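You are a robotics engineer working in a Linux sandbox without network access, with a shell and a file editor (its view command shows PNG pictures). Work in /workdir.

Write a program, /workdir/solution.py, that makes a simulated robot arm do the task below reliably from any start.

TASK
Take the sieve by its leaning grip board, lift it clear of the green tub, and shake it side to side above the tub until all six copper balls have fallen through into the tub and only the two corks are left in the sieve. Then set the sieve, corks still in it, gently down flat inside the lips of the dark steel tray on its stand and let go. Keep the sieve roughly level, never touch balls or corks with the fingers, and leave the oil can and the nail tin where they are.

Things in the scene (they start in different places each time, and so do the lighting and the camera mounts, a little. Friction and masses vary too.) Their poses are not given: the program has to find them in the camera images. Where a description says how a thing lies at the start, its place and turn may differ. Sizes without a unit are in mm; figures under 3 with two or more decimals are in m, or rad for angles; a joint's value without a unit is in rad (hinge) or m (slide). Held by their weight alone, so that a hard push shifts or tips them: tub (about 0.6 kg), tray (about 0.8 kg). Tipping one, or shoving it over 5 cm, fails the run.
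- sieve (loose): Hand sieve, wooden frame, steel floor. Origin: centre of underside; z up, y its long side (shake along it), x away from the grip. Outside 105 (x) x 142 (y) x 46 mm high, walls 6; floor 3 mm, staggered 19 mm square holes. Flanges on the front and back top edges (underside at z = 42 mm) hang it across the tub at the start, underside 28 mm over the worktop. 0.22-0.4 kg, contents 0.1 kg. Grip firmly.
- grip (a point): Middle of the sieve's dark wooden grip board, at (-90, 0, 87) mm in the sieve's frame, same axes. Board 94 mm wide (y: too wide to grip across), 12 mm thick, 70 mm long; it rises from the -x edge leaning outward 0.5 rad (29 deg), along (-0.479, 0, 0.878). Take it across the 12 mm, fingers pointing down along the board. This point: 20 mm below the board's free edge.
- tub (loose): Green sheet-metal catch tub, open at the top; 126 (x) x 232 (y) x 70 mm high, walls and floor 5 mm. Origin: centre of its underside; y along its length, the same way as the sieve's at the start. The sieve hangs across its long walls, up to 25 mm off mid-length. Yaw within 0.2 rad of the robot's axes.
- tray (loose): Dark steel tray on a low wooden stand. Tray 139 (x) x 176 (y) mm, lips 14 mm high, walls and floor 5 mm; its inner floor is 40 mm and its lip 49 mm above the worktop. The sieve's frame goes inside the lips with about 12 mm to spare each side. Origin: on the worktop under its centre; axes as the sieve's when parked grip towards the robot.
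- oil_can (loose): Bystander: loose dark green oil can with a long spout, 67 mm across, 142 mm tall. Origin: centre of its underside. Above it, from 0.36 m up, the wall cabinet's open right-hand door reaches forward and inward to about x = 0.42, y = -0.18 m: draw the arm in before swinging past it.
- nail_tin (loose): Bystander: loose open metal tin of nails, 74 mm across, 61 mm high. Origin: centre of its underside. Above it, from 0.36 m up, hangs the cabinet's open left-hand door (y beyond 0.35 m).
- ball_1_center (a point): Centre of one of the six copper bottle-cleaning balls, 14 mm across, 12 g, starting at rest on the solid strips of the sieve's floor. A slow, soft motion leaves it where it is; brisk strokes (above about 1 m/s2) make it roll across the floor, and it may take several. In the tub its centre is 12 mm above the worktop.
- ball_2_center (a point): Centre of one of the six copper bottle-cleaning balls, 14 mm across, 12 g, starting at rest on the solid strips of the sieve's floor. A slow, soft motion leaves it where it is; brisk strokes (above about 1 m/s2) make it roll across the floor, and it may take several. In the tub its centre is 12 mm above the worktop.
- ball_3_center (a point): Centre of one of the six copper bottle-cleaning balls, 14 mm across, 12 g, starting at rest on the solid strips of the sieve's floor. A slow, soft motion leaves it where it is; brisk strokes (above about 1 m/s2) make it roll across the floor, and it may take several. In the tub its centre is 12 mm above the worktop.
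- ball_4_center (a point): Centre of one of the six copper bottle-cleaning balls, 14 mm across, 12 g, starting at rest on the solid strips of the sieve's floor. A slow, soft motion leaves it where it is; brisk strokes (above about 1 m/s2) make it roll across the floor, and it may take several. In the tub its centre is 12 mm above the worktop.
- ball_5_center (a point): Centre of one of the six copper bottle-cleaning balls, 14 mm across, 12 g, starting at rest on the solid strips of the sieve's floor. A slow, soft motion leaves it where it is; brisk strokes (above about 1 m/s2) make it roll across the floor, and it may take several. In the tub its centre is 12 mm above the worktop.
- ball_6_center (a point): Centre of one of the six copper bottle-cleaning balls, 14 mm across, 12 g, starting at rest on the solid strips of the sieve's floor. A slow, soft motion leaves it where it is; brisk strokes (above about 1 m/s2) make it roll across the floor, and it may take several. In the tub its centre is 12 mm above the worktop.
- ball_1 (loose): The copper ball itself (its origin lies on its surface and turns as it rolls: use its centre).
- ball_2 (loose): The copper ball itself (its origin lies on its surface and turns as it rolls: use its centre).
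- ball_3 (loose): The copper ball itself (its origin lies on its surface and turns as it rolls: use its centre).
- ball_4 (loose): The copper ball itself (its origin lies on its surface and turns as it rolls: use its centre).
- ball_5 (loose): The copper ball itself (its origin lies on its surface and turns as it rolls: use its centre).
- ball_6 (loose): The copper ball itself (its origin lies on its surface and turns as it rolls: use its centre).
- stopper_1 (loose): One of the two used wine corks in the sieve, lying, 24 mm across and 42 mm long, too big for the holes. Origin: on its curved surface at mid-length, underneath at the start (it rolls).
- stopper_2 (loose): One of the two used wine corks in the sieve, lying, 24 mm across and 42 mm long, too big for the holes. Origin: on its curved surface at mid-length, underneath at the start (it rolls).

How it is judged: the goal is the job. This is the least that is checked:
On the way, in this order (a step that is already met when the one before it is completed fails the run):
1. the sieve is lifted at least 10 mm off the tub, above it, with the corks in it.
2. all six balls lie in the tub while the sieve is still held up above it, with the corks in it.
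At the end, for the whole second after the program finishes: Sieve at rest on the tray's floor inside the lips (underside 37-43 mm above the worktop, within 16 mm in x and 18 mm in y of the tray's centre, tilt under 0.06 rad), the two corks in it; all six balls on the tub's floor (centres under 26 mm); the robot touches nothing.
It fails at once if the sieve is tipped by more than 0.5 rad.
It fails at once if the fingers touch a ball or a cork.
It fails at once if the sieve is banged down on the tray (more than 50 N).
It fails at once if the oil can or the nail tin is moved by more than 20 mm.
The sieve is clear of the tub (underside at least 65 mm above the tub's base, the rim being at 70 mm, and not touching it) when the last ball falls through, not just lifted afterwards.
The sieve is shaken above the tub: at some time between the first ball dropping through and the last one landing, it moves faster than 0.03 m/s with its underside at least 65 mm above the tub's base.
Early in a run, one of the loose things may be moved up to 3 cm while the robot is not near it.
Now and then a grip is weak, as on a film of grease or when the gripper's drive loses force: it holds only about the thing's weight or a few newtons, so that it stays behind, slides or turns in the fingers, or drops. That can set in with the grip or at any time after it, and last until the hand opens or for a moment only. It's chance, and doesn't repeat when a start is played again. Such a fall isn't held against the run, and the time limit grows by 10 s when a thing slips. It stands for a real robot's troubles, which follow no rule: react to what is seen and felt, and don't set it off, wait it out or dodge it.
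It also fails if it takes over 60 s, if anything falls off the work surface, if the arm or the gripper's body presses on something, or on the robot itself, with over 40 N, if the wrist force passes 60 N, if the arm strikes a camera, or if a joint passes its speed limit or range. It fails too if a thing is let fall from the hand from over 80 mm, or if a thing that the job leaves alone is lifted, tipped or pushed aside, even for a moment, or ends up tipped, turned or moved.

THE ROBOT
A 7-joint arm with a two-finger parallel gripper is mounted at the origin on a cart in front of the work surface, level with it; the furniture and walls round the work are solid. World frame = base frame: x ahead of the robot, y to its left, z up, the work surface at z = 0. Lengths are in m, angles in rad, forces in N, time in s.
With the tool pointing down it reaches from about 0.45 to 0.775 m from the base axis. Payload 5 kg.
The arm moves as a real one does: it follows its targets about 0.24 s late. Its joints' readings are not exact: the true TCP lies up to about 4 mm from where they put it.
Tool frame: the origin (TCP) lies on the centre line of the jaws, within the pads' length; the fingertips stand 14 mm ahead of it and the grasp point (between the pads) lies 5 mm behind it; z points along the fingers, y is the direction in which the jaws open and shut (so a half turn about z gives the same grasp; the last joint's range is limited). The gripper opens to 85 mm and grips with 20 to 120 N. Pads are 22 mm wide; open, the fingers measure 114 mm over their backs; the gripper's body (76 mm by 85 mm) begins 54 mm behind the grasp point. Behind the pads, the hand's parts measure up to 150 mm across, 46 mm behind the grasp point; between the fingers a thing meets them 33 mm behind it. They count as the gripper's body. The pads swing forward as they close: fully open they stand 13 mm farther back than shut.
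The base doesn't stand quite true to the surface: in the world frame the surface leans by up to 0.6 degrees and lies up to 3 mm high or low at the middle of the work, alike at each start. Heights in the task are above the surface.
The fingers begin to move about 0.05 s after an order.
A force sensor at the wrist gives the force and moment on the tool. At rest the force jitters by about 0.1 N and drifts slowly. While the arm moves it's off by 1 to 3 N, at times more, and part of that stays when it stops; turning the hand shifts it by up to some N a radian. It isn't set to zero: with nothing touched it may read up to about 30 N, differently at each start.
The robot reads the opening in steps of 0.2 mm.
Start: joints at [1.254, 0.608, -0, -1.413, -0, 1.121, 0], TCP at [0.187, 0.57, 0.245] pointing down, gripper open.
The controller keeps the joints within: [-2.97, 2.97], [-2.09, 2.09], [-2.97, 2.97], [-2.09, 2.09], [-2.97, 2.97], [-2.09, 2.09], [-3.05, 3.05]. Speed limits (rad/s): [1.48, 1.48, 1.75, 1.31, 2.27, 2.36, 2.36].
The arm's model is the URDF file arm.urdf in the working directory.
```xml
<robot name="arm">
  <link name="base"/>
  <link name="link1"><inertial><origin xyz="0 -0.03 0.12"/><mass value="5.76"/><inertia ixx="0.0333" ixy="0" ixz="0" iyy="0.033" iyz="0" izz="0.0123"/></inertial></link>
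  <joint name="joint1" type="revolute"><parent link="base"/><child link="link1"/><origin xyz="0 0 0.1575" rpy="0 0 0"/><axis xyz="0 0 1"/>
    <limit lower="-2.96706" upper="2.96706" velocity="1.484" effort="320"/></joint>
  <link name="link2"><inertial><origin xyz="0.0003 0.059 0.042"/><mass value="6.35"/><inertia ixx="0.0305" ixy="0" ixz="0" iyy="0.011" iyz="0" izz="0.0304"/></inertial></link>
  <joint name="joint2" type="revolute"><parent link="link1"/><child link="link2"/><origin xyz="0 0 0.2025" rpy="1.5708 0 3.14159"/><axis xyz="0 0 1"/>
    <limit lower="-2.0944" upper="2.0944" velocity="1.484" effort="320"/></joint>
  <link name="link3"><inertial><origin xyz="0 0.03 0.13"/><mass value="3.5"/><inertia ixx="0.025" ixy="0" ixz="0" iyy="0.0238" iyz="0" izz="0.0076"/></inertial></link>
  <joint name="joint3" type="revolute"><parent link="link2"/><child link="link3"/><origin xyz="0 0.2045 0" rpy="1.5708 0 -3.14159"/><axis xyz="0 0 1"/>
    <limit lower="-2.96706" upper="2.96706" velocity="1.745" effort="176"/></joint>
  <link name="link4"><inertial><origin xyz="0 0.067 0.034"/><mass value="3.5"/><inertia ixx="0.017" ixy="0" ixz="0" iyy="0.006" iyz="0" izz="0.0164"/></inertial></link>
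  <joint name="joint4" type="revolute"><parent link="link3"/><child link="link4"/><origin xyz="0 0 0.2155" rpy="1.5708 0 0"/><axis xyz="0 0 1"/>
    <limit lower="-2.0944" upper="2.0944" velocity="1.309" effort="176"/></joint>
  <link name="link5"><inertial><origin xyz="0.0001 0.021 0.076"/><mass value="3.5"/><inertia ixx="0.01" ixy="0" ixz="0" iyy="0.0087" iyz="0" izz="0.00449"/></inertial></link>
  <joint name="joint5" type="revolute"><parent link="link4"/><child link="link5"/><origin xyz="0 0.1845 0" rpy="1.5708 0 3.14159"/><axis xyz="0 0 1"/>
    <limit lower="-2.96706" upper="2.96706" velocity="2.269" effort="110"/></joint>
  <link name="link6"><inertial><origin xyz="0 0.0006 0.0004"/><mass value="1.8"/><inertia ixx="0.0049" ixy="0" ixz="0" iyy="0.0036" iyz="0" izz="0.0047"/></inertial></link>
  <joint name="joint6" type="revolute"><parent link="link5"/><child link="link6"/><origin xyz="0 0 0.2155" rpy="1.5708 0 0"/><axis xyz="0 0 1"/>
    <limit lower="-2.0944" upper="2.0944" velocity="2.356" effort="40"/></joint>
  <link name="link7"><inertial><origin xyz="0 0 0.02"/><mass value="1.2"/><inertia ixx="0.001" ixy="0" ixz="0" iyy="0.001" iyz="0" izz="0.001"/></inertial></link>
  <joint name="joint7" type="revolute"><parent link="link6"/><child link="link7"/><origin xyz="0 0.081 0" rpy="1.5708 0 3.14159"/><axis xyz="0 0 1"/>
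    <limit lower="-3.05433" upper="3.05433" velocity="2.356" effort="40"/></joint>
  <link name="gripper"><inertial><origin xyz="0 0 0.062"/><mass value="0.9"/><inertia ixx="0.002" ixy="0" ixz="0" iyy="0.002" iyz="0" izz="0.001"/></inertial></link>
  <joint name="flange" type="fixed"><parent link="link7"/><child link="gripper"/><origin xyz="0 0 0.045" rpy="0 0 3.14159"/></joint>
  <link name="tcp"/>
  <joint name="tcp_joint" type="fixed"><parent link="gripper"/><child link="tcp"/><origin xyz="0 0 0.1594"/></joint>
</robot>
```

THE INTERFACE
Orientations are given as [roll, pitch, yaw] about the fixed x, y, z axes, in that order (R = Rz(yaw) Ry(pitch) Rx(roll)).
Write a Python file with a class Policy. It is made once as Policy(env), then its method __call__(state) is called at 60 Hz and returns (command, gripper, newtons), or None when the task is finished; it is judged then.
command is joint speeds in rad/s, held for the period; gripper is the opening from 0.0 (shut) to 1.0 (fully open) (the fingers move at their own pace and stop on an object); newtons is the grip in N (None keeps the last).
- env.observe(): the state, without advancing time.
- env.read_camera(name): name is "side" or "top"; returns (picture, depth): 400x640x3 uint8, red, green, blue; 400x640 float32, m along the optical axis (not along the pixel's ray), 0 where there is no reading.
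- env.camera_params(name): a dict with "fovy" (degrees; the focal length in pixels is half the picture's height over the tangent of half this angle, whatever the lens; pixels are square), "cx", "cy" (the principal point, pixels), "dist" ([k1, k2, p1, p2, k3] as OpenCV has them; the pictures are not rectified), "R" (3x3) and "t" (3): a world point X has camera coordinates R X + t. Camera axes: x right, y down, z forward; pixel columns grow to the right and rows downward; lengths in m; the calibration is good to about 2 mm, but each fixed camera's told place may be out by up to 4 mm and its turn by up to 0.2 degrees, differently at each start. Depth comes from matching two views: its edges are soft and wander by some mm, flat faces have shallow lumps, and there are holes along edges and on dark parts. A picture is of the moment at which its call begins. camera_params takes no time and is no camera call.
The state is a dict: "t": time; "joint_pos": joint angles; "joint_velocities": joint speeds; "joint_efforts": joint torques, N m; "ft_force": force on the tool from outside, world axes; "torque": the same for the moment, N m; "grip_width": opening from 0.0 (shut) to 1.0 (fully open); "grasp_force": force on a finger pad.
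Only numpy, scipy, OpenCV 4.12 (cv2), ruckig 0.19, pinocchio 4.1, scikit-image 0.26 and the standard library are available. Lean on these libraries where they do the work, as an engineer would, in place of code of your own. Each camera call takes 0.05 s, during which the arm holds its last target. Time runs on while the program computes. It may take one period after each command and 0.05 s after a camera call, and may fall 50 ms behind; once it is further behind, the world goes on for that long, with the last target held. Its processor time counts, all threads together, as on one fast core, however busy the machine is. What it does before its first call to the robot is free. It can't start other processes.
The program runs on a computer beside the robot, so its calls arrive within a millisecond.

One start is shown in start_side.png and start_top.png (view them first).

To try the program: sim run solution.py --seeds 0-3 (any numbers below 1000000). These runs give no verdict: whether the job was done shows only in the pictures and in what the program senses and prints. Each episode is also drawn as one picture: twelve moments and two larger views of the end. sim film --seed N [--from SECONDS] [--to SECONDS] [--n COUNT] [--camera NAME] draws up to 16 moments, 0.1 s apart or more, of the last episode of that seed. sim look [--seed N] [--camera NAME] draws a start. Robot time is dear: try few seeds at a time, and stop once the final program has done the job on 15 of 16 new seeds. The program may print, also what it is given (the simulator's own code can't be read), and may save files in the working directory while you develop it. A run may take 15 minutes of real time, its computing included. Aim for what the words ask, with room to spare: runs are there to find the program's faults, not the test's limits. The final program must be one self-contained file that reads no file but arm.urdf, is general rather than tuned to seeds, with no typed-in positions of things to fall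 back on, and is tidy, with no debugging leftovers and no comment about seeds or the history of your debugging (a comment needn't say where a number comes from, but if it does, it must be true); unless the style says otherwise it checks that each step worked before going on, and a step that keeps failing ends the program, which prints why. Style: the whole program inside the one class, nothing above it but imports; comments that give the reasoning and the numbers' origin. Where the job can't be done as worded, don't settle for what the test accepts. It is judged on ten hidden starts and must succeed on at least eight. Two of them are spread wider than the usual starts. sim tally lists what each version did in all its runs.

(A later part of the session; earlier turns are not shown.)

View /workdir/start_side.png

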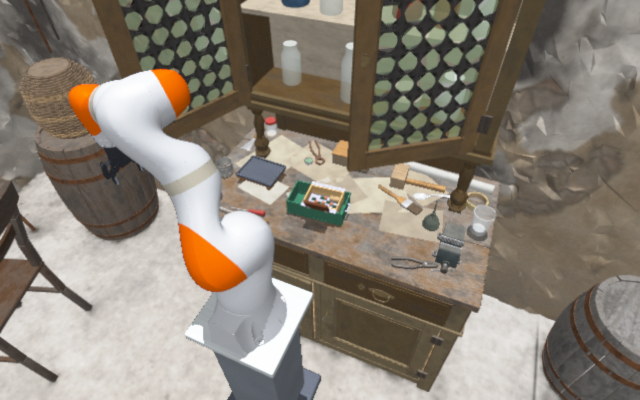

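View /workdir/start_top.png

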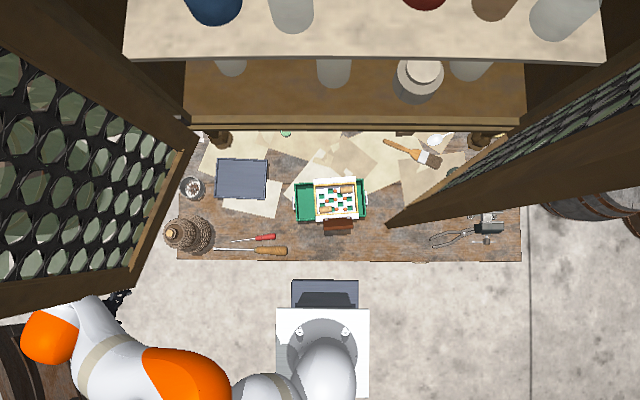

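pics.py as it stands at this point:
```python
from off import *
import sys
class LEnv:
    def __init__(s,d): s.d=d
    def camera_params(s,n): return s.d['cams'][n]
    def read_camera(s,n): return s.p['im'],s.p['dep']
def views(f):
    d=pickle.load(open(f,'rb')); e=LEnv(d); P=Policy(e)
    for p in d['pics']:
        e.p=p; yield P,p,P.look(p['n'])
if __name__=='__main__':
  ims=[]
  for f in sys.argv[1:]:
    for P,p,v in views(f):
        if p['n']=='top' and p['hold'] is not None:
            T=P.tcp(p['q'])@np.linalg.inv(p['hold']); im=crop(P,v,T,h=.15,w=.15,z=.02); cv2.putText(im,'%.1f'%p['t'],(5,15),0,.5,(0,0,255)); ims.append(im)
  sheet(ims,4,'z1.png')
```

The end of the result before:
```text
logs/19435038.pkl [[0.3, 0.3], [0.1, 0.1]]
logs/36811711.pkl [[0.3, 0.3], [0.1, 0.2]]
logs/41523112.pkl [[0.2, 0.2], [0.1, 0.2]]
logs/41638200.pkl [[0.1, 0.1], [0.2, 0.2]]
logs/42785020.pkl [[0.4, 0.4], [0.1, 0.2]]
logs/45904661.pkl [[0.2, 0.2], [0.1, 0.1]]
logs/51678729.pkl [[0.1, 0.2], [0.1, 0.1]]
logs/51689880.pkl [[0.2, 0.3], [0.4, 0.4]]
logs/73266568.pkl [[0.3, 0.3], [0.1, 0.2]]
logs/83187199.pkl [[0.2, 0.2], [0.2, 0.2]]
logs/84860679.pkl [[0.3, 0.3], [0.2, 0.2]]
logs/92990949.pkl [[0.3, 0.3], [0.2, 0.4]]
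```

```bash
cd /workdir; cat solution.py wrap.py > dev.py; sim run dev.py --seeds 10 | grep -v -E " (tub|tray|hold|copper|creep) ";  cat solution.py wrap.py | sed "s/^FAULT = .*/FAULT = [('carry',0.7,17),('carry',1.1,17)]/" > dev.py; sim run dev.py --seeds 12-15 | grep -v -E " (tub|tray|hold|copper|creep) "
```

```text
seed 10: ran (29.39 s, 2.48 s of it while the program computed)
  peaks (forces smoothed over 0.04 s; joint_speed as a share of its limit): {'wrist_N': 7.37, 'joint_speed': 0.7}
  printed:
    0.00 hang 0.6391
    0.00 plan 0.727 -1.4086
    5.47 ready 0.6357 0.6357 [0. 0.] [0.0205 0.0015]
    5.47 plan 1.0654 -1.3804
    7.97 ready 0.6371 0.6371 [0.0001 0.    ] [0. 0.]
    9.67 close
    10.67 plan 1.0824 -1.39
    10.94 lift
    13.66 shake
    17.27 shake
    19.81 plan 1.2878 -1.3999
    20.11 carry
    23.69 mouth 0.0071
    26.19 down 0.0415
    26.84 off
    28.04 parked 0.6157 0.007 [0.0003 0.0018 0.04   1.    ]
    Done: the sieve is parked, and no ball is seen in it.
    logs/60636667.pkl T=28.0
seed 10 drawn, picture: /workdir/pics/film_39_10.png
1 run
seed 12: ran (43.86 s, 3.31 s of it while the program computed)
  peaks (forces smoothed over 0.04 s; joint_speed as a share of its limit): {'wrist_N': 13.07, 'joint_speed': 0.7}
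  printed:
    0.00 hang 0.615
    0.00 plan 0.753 -1.4118
    5.49 ready 0.6412 0.6413 [0. 0.] [0.0159 0.0004]
    5.49 plan 0.6669 -1.4127
    7.90 ready 0.6376 0.6375 [0.0001 0.0005] [0. 0.]
    9.53 close
    10.53 plan 0.6251 -1.3724
    10.60 lift
    13.23 shake
    16.95 shake
    19.47 plan 0.6933 -1.4522
    19.75 carry
    FAULT carry 0.7 17 20.4667
    Trouble at 20.9 s: the grip gave way.
    20.88 putback 0.6389 [0.0164 0.0484]
    25.79 off
    26.99 parked 0.0681 0.0001 [0.0042 0.0112 0.04   1.    ]
    26.99 hang 0.6734
    26.99 loose 0.6698 [ 0.5499 -0.0362  0.0276] [-0.0006  0.0113 -0.1465]
    26.99 plan 0.6337 -1.4071
    29.48 ready 0.6706 0.6709 [0. 0.] [0. 0.]
    31.04 close
    32.04 plan 0.6494 -1.3739
    32.11 lift
    33.44 plan 0.6363 -1.3739
    33.56 carry
    38.34 mouth 0.0079
    40.59 down 0.0445
    41.24 off
    42.51 parked 0.5926 0.0084 [-0.0006  0.0002  0.04    1.    ]
    Done: the sieve is parked, and no ball is seen in it.
    logs/34904150.pkl T=42.5
seed 13: ran (50.62 s, 4.82 s of it while the program computed)
  peaks (forces smoothed over 0.04 s; joint_speed as a share of its limit): {'wrist_N': 8.93, 'joint_speed': 0.7}
  printed:
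    0.00 hang 0.6694
    0.00 plan 0.5816 -1.187
    5.12 ready 0.6772 0.6773 [0.0001 0.0018] [0.0273 0.004 ]
    5.12 plan 0.6285 -1.223
    7.53 ready 0.681 0.681 [0.0001 0.001 ] [0. 0.]
    9.09 close
    Trouble at 10.1 s: the sieve is not in the hand as it should be.
    10.09 putback 0.6628 [0.0042 0.0123]
    11.80 off
    12.98 parked 0.0552 -0.0035 [0.0011 0.0144 0.04   1.    ]
    12.98 hang 0.6888
    12.98 loose 0.6855 [ 0.5943 -0.0865  0.0259] [-0.0043  0.0057 -0.0969]
    12.98 plan 0.5989 -1.2157
    15.83 ready 0.6822 0.6821 [0. 0.] [0. 0.]
    17.40 close
    18.40 plan 0.5663 -1.2756
    18.47 lift
    20.87 shake
    24.57 shake
    27.10 plan 0.5148 -1.2604
    27.22 carry
    FAULT carry 0.7 17 27.9333
    Trouble at 28.4 s: the sieve bumped into something.
    28.35 putback 0.6934 [0.018  0.1167]
    32.33 off
    33.55 parked 0.0896 -0.0047 [0.0166 0.0146 0.04   1.    ]
    33.55 hang 0.714
    33.55 loose 0.7144 [ 0.5989 -0.0712  0.024 ] [-0.0101  0.0007 -0.1013]
    33.55 plan 0.4856 -1.2277
    35.98 ready 0.7166 0.7167 [0.     0.0005] [0. 0.]
    37.58 close
    38.58 plan 0.5043 -1.1956
    38.65 lift
    40.12 plan 0.4524 -1.1886
    40.28 carry
    44.77 mouth 0.011
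    47.37 down 0.0402
    48.02 off
    49.27 parked 0.7224 0.0107 [ 0.0003 -0.0004  0.04    1.    ]
    Done: the sieve is parked, and no ball is seen in it.
    logs/34919416.pkl T=49.3
seed 14: ran (43.83 s, 3.07 s of it while the program computed)
  peaks (forces smoothed over 0.04 s; joint_speed as a share of its limit): {'wrist_N': 10.28, 'joint_speed': 0.7}
  printed:
    0.00 hang 0.7034
    0.00 plan 0.6343 -1.2682
    5.28 ready 0.7218 0.7217 [0.0001 0.0001] [0.0218 0.0007]
    5.28 plan 0.5452 -1.2049
    7.59 ready 0.7208 0.7207 [0. 0.] [0. 0.]
    9.19 close
    10.19 plan 0.5202 -1.1904
    10.26 lift
    12.68 shake
    16.44 shake
    18.99 plan 0.4826 -1.144
    19.11 carry
    FAULT carry 0.7 17 19.825
    Trouble at 20.2 s: the grip gave way.
    20.24 putback 0.6462 [0.0208 0.1081]
    25.27 off
    26.50 parked 0.1418 -0.0041 [0.0144 0.0117 0.04   1.    ]
    26.50 hang 0.7139
    26.50 loose 0.7197 [0.5776 0.0027 0.026 ] [-0.0069  0.0199 -0.2254]
    26.50 plan 0.5127 -1.2067
    29.16 ready 0.7158 0.7156 [0.     0.0003] [0. 0.]
    30.72 close
    31.47 relieve 5.2264
    32.27 plan 0.5155 -1.2067
    32.33 lift
    33.68 plan 0.5118 -1.2085
    33.80 carry
    38.02 mouth 0.01
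    40.62 down 0.0405
    41.27 off
    42.48 parked 0.7008 0.0099 [0.0011 0.0011 0.04   1.    ]
    Done: the sieve is parked, and no ball is seen in it.
    logs/42779252.pkl T=42.5
seed 15: ran (41.13 s, 2.17 s of it while the program computed)
  peaks (forces smoothed over 0.04 s; joint_speed as a share of its limit): {'wrist_N': 8.29, 'joint_speed': 0.7}
  printed:
    0.00 hang 0.6429
    0.00 plan 0.6483 -1.2178
    4.32 ready 0.651 0.6509 [0.0001 0.0006] [0. 0.]
    5.92 close
    6.67 relieve 4.1715
    7.44 plan 0.5739 -1.2322
    7.51 lift
    10.11 shake
    13.84 shake
    16.36 plan 0.4932 -1.2097
    16.48 carry
    FAULT carry 0.7 17 17.1917
    Trouble at 17.6 s: the grip gave way.
    17.61 putback 0.5767 [0.0237 0.058 ]
    22.62 off
    23.87 parked 0.0774 -0.0055 [ 0.0172 -0.0048  0.04    1.    ]
    23.87 hang 0.6617
    23.87 loose 0.6502 [0.5913 0.1816 0.027 ] [ 0.0112  0.0342 -0.1836]
    23.87 plan 0.3707 -1.234
    26.61 ready 0.6762 0.6761 [0. 0.] [0. 0.]
    28.23 close
    29.23 plan 0.4307 -1.234
    29.30 lift
    30.65 plan 0.3941 -1.2224
    30.77 carry
    35.25 mouth 0.0117
    37.92 down 0.0396
    38.57 off
    39.78 parked 0.6454 0.0118 [0.     0.0002 0.04   1.    ]
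    Done: the sieve is parked, and no ball is seen in it.
    logs/34906019.pkl T=39.8
seed 12 drawn, picture: /workdir/pics/film_43_12.png
seed 13 drawn, picture: /workdir/pics/film_43_13.png
seed 14 drawn, picture: /workdir/pics/film_43_14.png
seed 15 drawn, picture: /workdir/pics/film_43_15.png
4 run
```

```bash
cd /workdir; python3 plot.py logs/34919416.pkl 8 19; cat solution.py wrap.py | sed "s/^FAULT = .*/FAULT = [('carry',1.05,30),('carry',1.35,30)]/" > dev.py; sim run dev.py --seeds 16-19 | grep -v -E " (tub|tray|hold|copper|creep) "
```

View /workdir/z1.png

```text
seed 16: ran (30.6 s, 2.33 s of it while the program computed)
  peaks (forces smoothed over 0.04 s; joint_speed as a share of its limit): {'wrist_N': 7.95, 'joint_speed': 0.7}
  printed:
    0.00 hang 0.6787
    0.00 plan 0.5461 -1.2178
    5.37 ready 0.6949 0.695 [0.0002 0.0031] [0.0186 0.0055]
    5.37 plan 0.5041 -1.209
    7.54 ready 0.7091 0.7094 [0.0001 0.0028] [0. 0.]
    9.12 close
    10.12 plan 0.4727 -1.2078
    10.18 lift
    12.78 shake
    16.65 shake
    19.18 plan 0.5017 -1.1715
    19.30 carry
    FAULT carry 1.35 30 20.6667
    Trouble at 21.1 s: the grip gave way.
    21.08 putback 0.0673 [0.0625 0.3364]
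    27.48 off
    28.69 parked 0.0713 -0.0056 [0.0154 0.002  0.04   1.    ]
    28.69 hang 0.072
    28.69 loose -0.0012 [ 0.5405 -0.1973  0.0008] [ 0.2629 -0.1157  0.0768]
    Giving up: the sieve could not be made out.
    logs/52103840.pkl T=28.7
seed 17: ran (29.58 s, 2.77 s of it while the program computed)
  peaks (forces smoothed over 0.04 s; joint_speed as a share of its limit): {'wrist_N': 6.85, 'joint_speed': 0.7}
  printed:
    0.00 hang 0.7671
    0.00 plan 0.5013 -1.2014
    4.12 ready 0.7371 0.737 [0.0001 0.0005] [0.0165 0.0091]
    4.12 plan 0.5119 -1.1992
    6.42 ready 0.7458 0.7457 [0. 0.] [0. 0.]
    8.08 close
    8.83 relieve 6.7477
    9.67 plan 0.5993 -1.2228
    9.73 lift
    12.35 shake
    16.00 shake
    18.53 plan 0.7795 -1.1832
    18.83 carry
    FAULT carry 1.05 30 19.9
    Trouble at 20.3 s: the grip gave way.
    20.32 putback 0.2481 [0.0589 0.1289]
    26.39 off
    27.62 parked 0.0851 -0.0056 [ 0.0174 -0.0008  0.04    1.    ]
    27.62 hang 0.0818
    27.62 loose 0.0345 [0.6013 0.2089 0.0012] [-0.0374 -0.0928 -0.0258]
    Giving up: the sieve could not be made out.
    logs/15235877.pkl T=27.6
seed 18: ran (39.68 s, 3.17 s of it while the program computed)
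  peaks (forces smoothed over 0.04 s; joint_speed as a share of its limit): {'wrist_N': 8.83, 'joint_speed': 0.7}
  printed:
    0.00 hang 0.6843
    0.00 plan 0.5652 -1.2193
    5.17 ready 0.6879 0.6878 [0.0001 0.0003] [0.0296 0.005 ]
    5.17 plan 0.5765 -1.1887
    7.44 ready 0.6869 0.6868 [0.0001 0.0001] [0. 0.]
    9.12 close
    10.12 plan 0.6663 -1.1544
    10.23 lift
    12.67 shake
    16.30 shake
    18.83 plan 0.5545 -1.1359
    18.95 carry
    FAULT carry 1.35 30 20.3167
    Trouble at 20.7 s: the grip gave way.
    20.73 putback 0.5513 [0.0888 0.2384]
    21.82 off
    23.07 parked 0.1016 -0.0032 [ 0.0151 -0.0043  0.04    1.    ]
    23.07 hang 0.0798
    23.07 loose 0.6293 [0.5545 0.1172 0.003 ] [0.0057 0.008  0.1171]
    23.07 plan 0.5057 -1.234
    25.71 ready 0.6403 0.0879 [0.0002 0.0027] [0. 0.]
    27.23 close
    28.23 plan 0.3795 -1.2739
    28.30 lift
    29.88 plan 0.3264 -1.2796
    30.00 carry
    34.40 mouth 0.0097
    36.43 down 0.0471
    37.08 off
    38.33 parked 0.7143 0.0083 [0.0012 0.0018 0.04   1.    ]
    Done: the sieve is parked, and no ball is seen in it.
    logs/90509140.pkl T=38.3
seed 19: ran (44.06 s, 3.02 s of it while the program computed)
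  peaks (forces smoothed over 0.04 s; joint_speed as a share of its limit): {'wrist_N': 9.03, 'joint_speed': 0.7}
  printed:
    0.00 hang 0.6403
    0.00 plan 0.5407 -1.2184
    5.29 ready 0.6228 0.6227 [0.0001 0.0017] [0.0219 0.0179]
    5.29 plan 0.4937 -1.2209
    7.69 ready 0.6297 0.6297 [0.0001 0.0018] [0. 0.]
    9.24 close
    10.24 plan 0.501 -1.2033
    10.31 lift
    12.96 shake
    16.57 shake
    19.11 plan 0.4555 -1.1832
    19.23 carry
    FAULT carry 1.05 30 20.2917
    Trouble at 20.7 s: the grip gave way.
    20.71 putback 0.5811 [0.0203 0.067 ]
    26.11 off
    27.32 parked 0.0818 -0.0045 [0.0148 0.0011 0.04   1.    ]
    27.32 hang 0.6324
    27.32 loose 0.6288 [ 0.5185 -0.0763  0.0255] [ 0.0106  0.0253 -0.1524]
    27.32 plan 0.4884 -1.2247
    29.81 ready 0.6271 0.6272 [0.0001 0.0036] [0. 0.]
    31.41 close
    32.41 plan 0.5399 -1.2373
    32.48 lift
    33.86 plan 0.4625 -1.2128
    33.98 carry
    38.23 mouth 0.0089
    40.84 down 0.0402
    41.49 off
    42.71 parked 0.7177 0.0093 [0.0013 0.0008 0.04   1.    ]
    Done: the sieve is parked, and no ball is seen in it.
    logs/55954168.pkl T=42.7
seed 16 drawn, picture: /workdir/pics/film_47_16.png
seed 17 drawn, picture: /workdir/pics/film_47_17.png
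seed 18 drawn, picture: /workdir/pics/film_47_18.png
seed 19 drawn, picture: /workdir/pics/film_47_19.png
4 run
```

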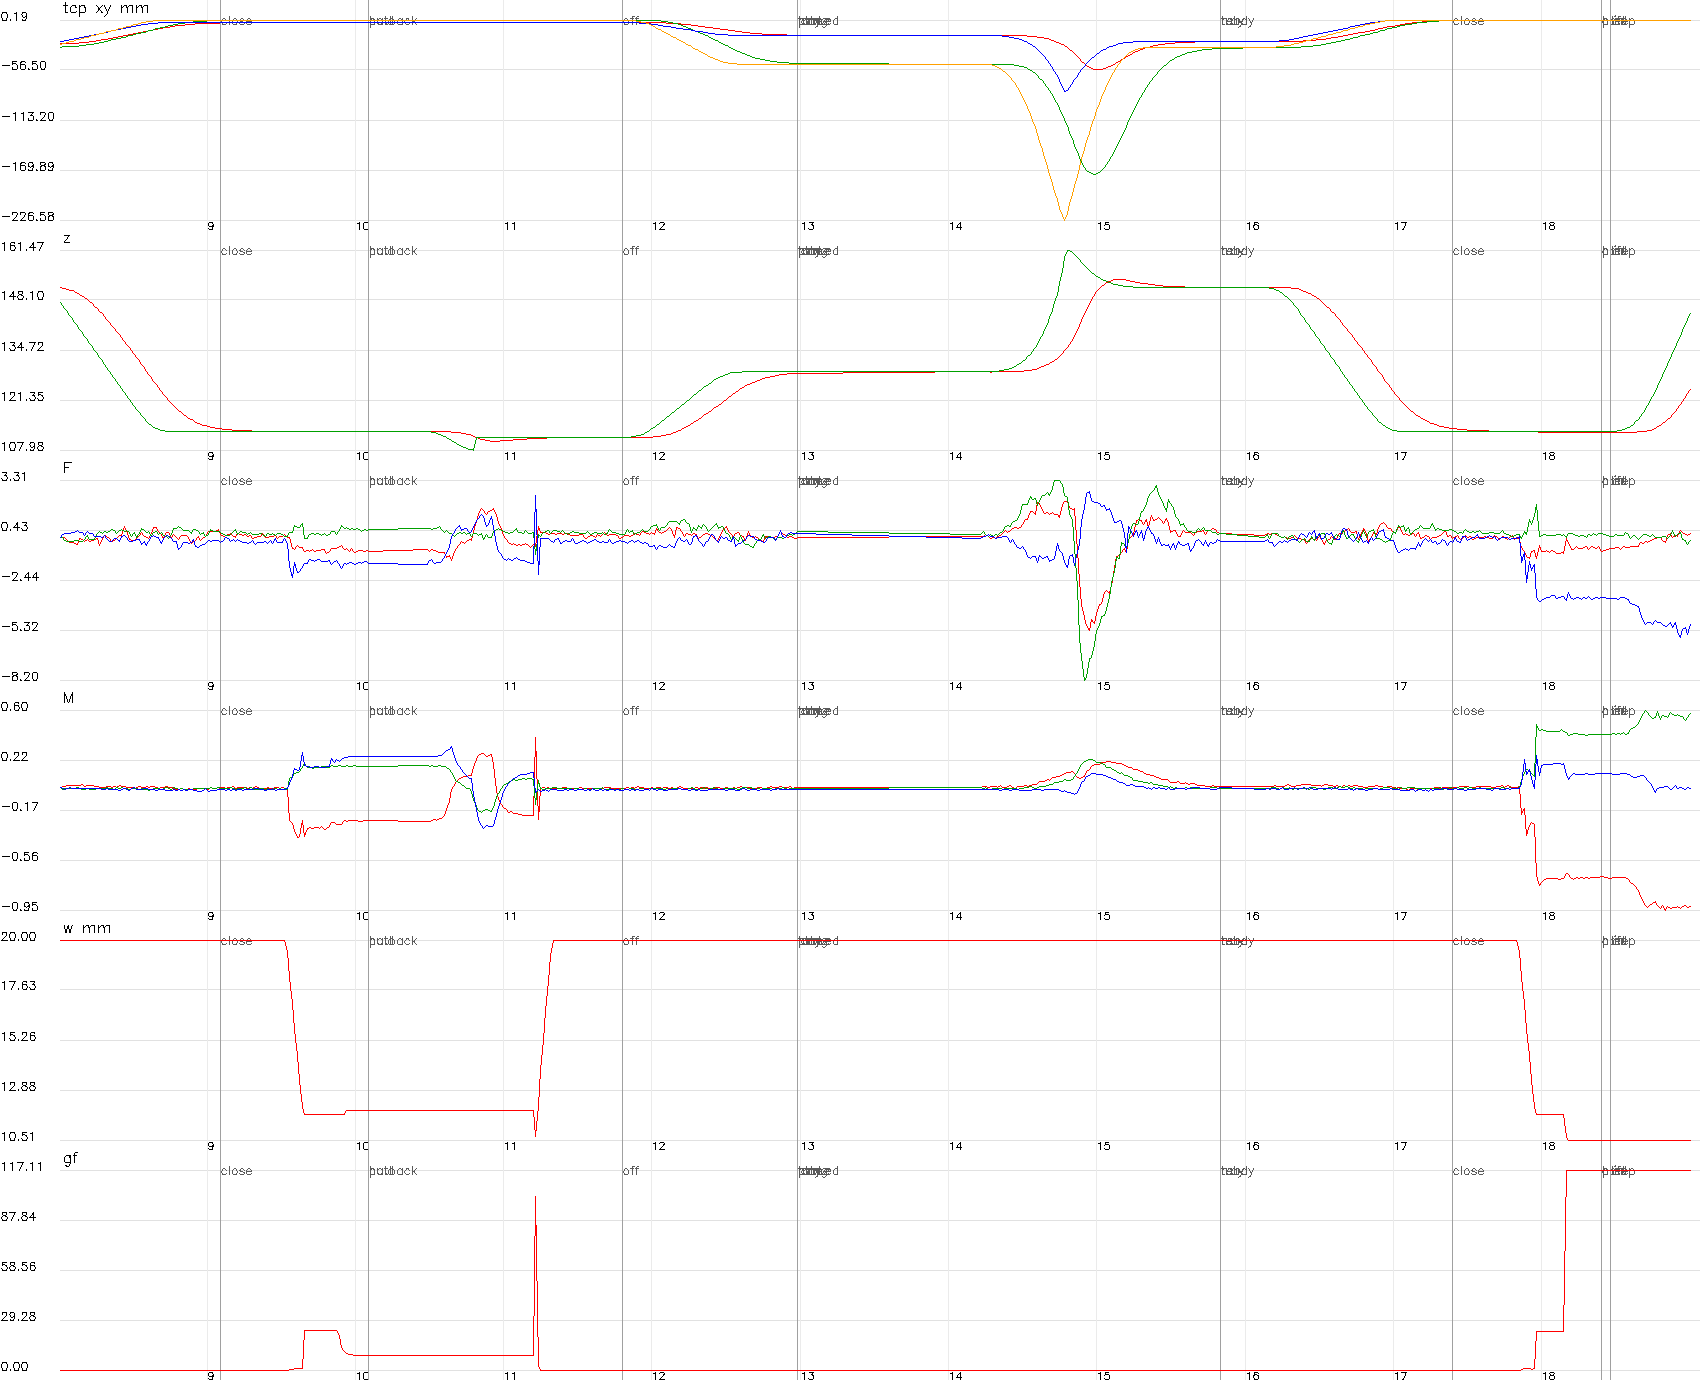

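```bash
cd /workdir; cat > off8.py <<'E'
from pics import *
Policy.mark=lambda s,*a:None
ims=[]
for f in sys.argv[1:]:
    V=list(views(f)); d=pickle.load(open(f,'rb')); tp=[t for t,m in d['marks'] if m in('putback','loose')]
    for P,p,v in V:
        if p['t'] in tp:
            T=P.level(P.tcp(p['q']),0)@np.eye(4); T=P.pose(.54,(p['tub'][1,3]+p['tray'][1,3])/2)
            ims.append(crop(P,v,T,h=.17,w=.3,res=.0007))
sheet(ims,2,'z1.png')
E
python3 off8.py logs/{52103840,15235877,90509140}.pkl
```

View /workdir/z1.png

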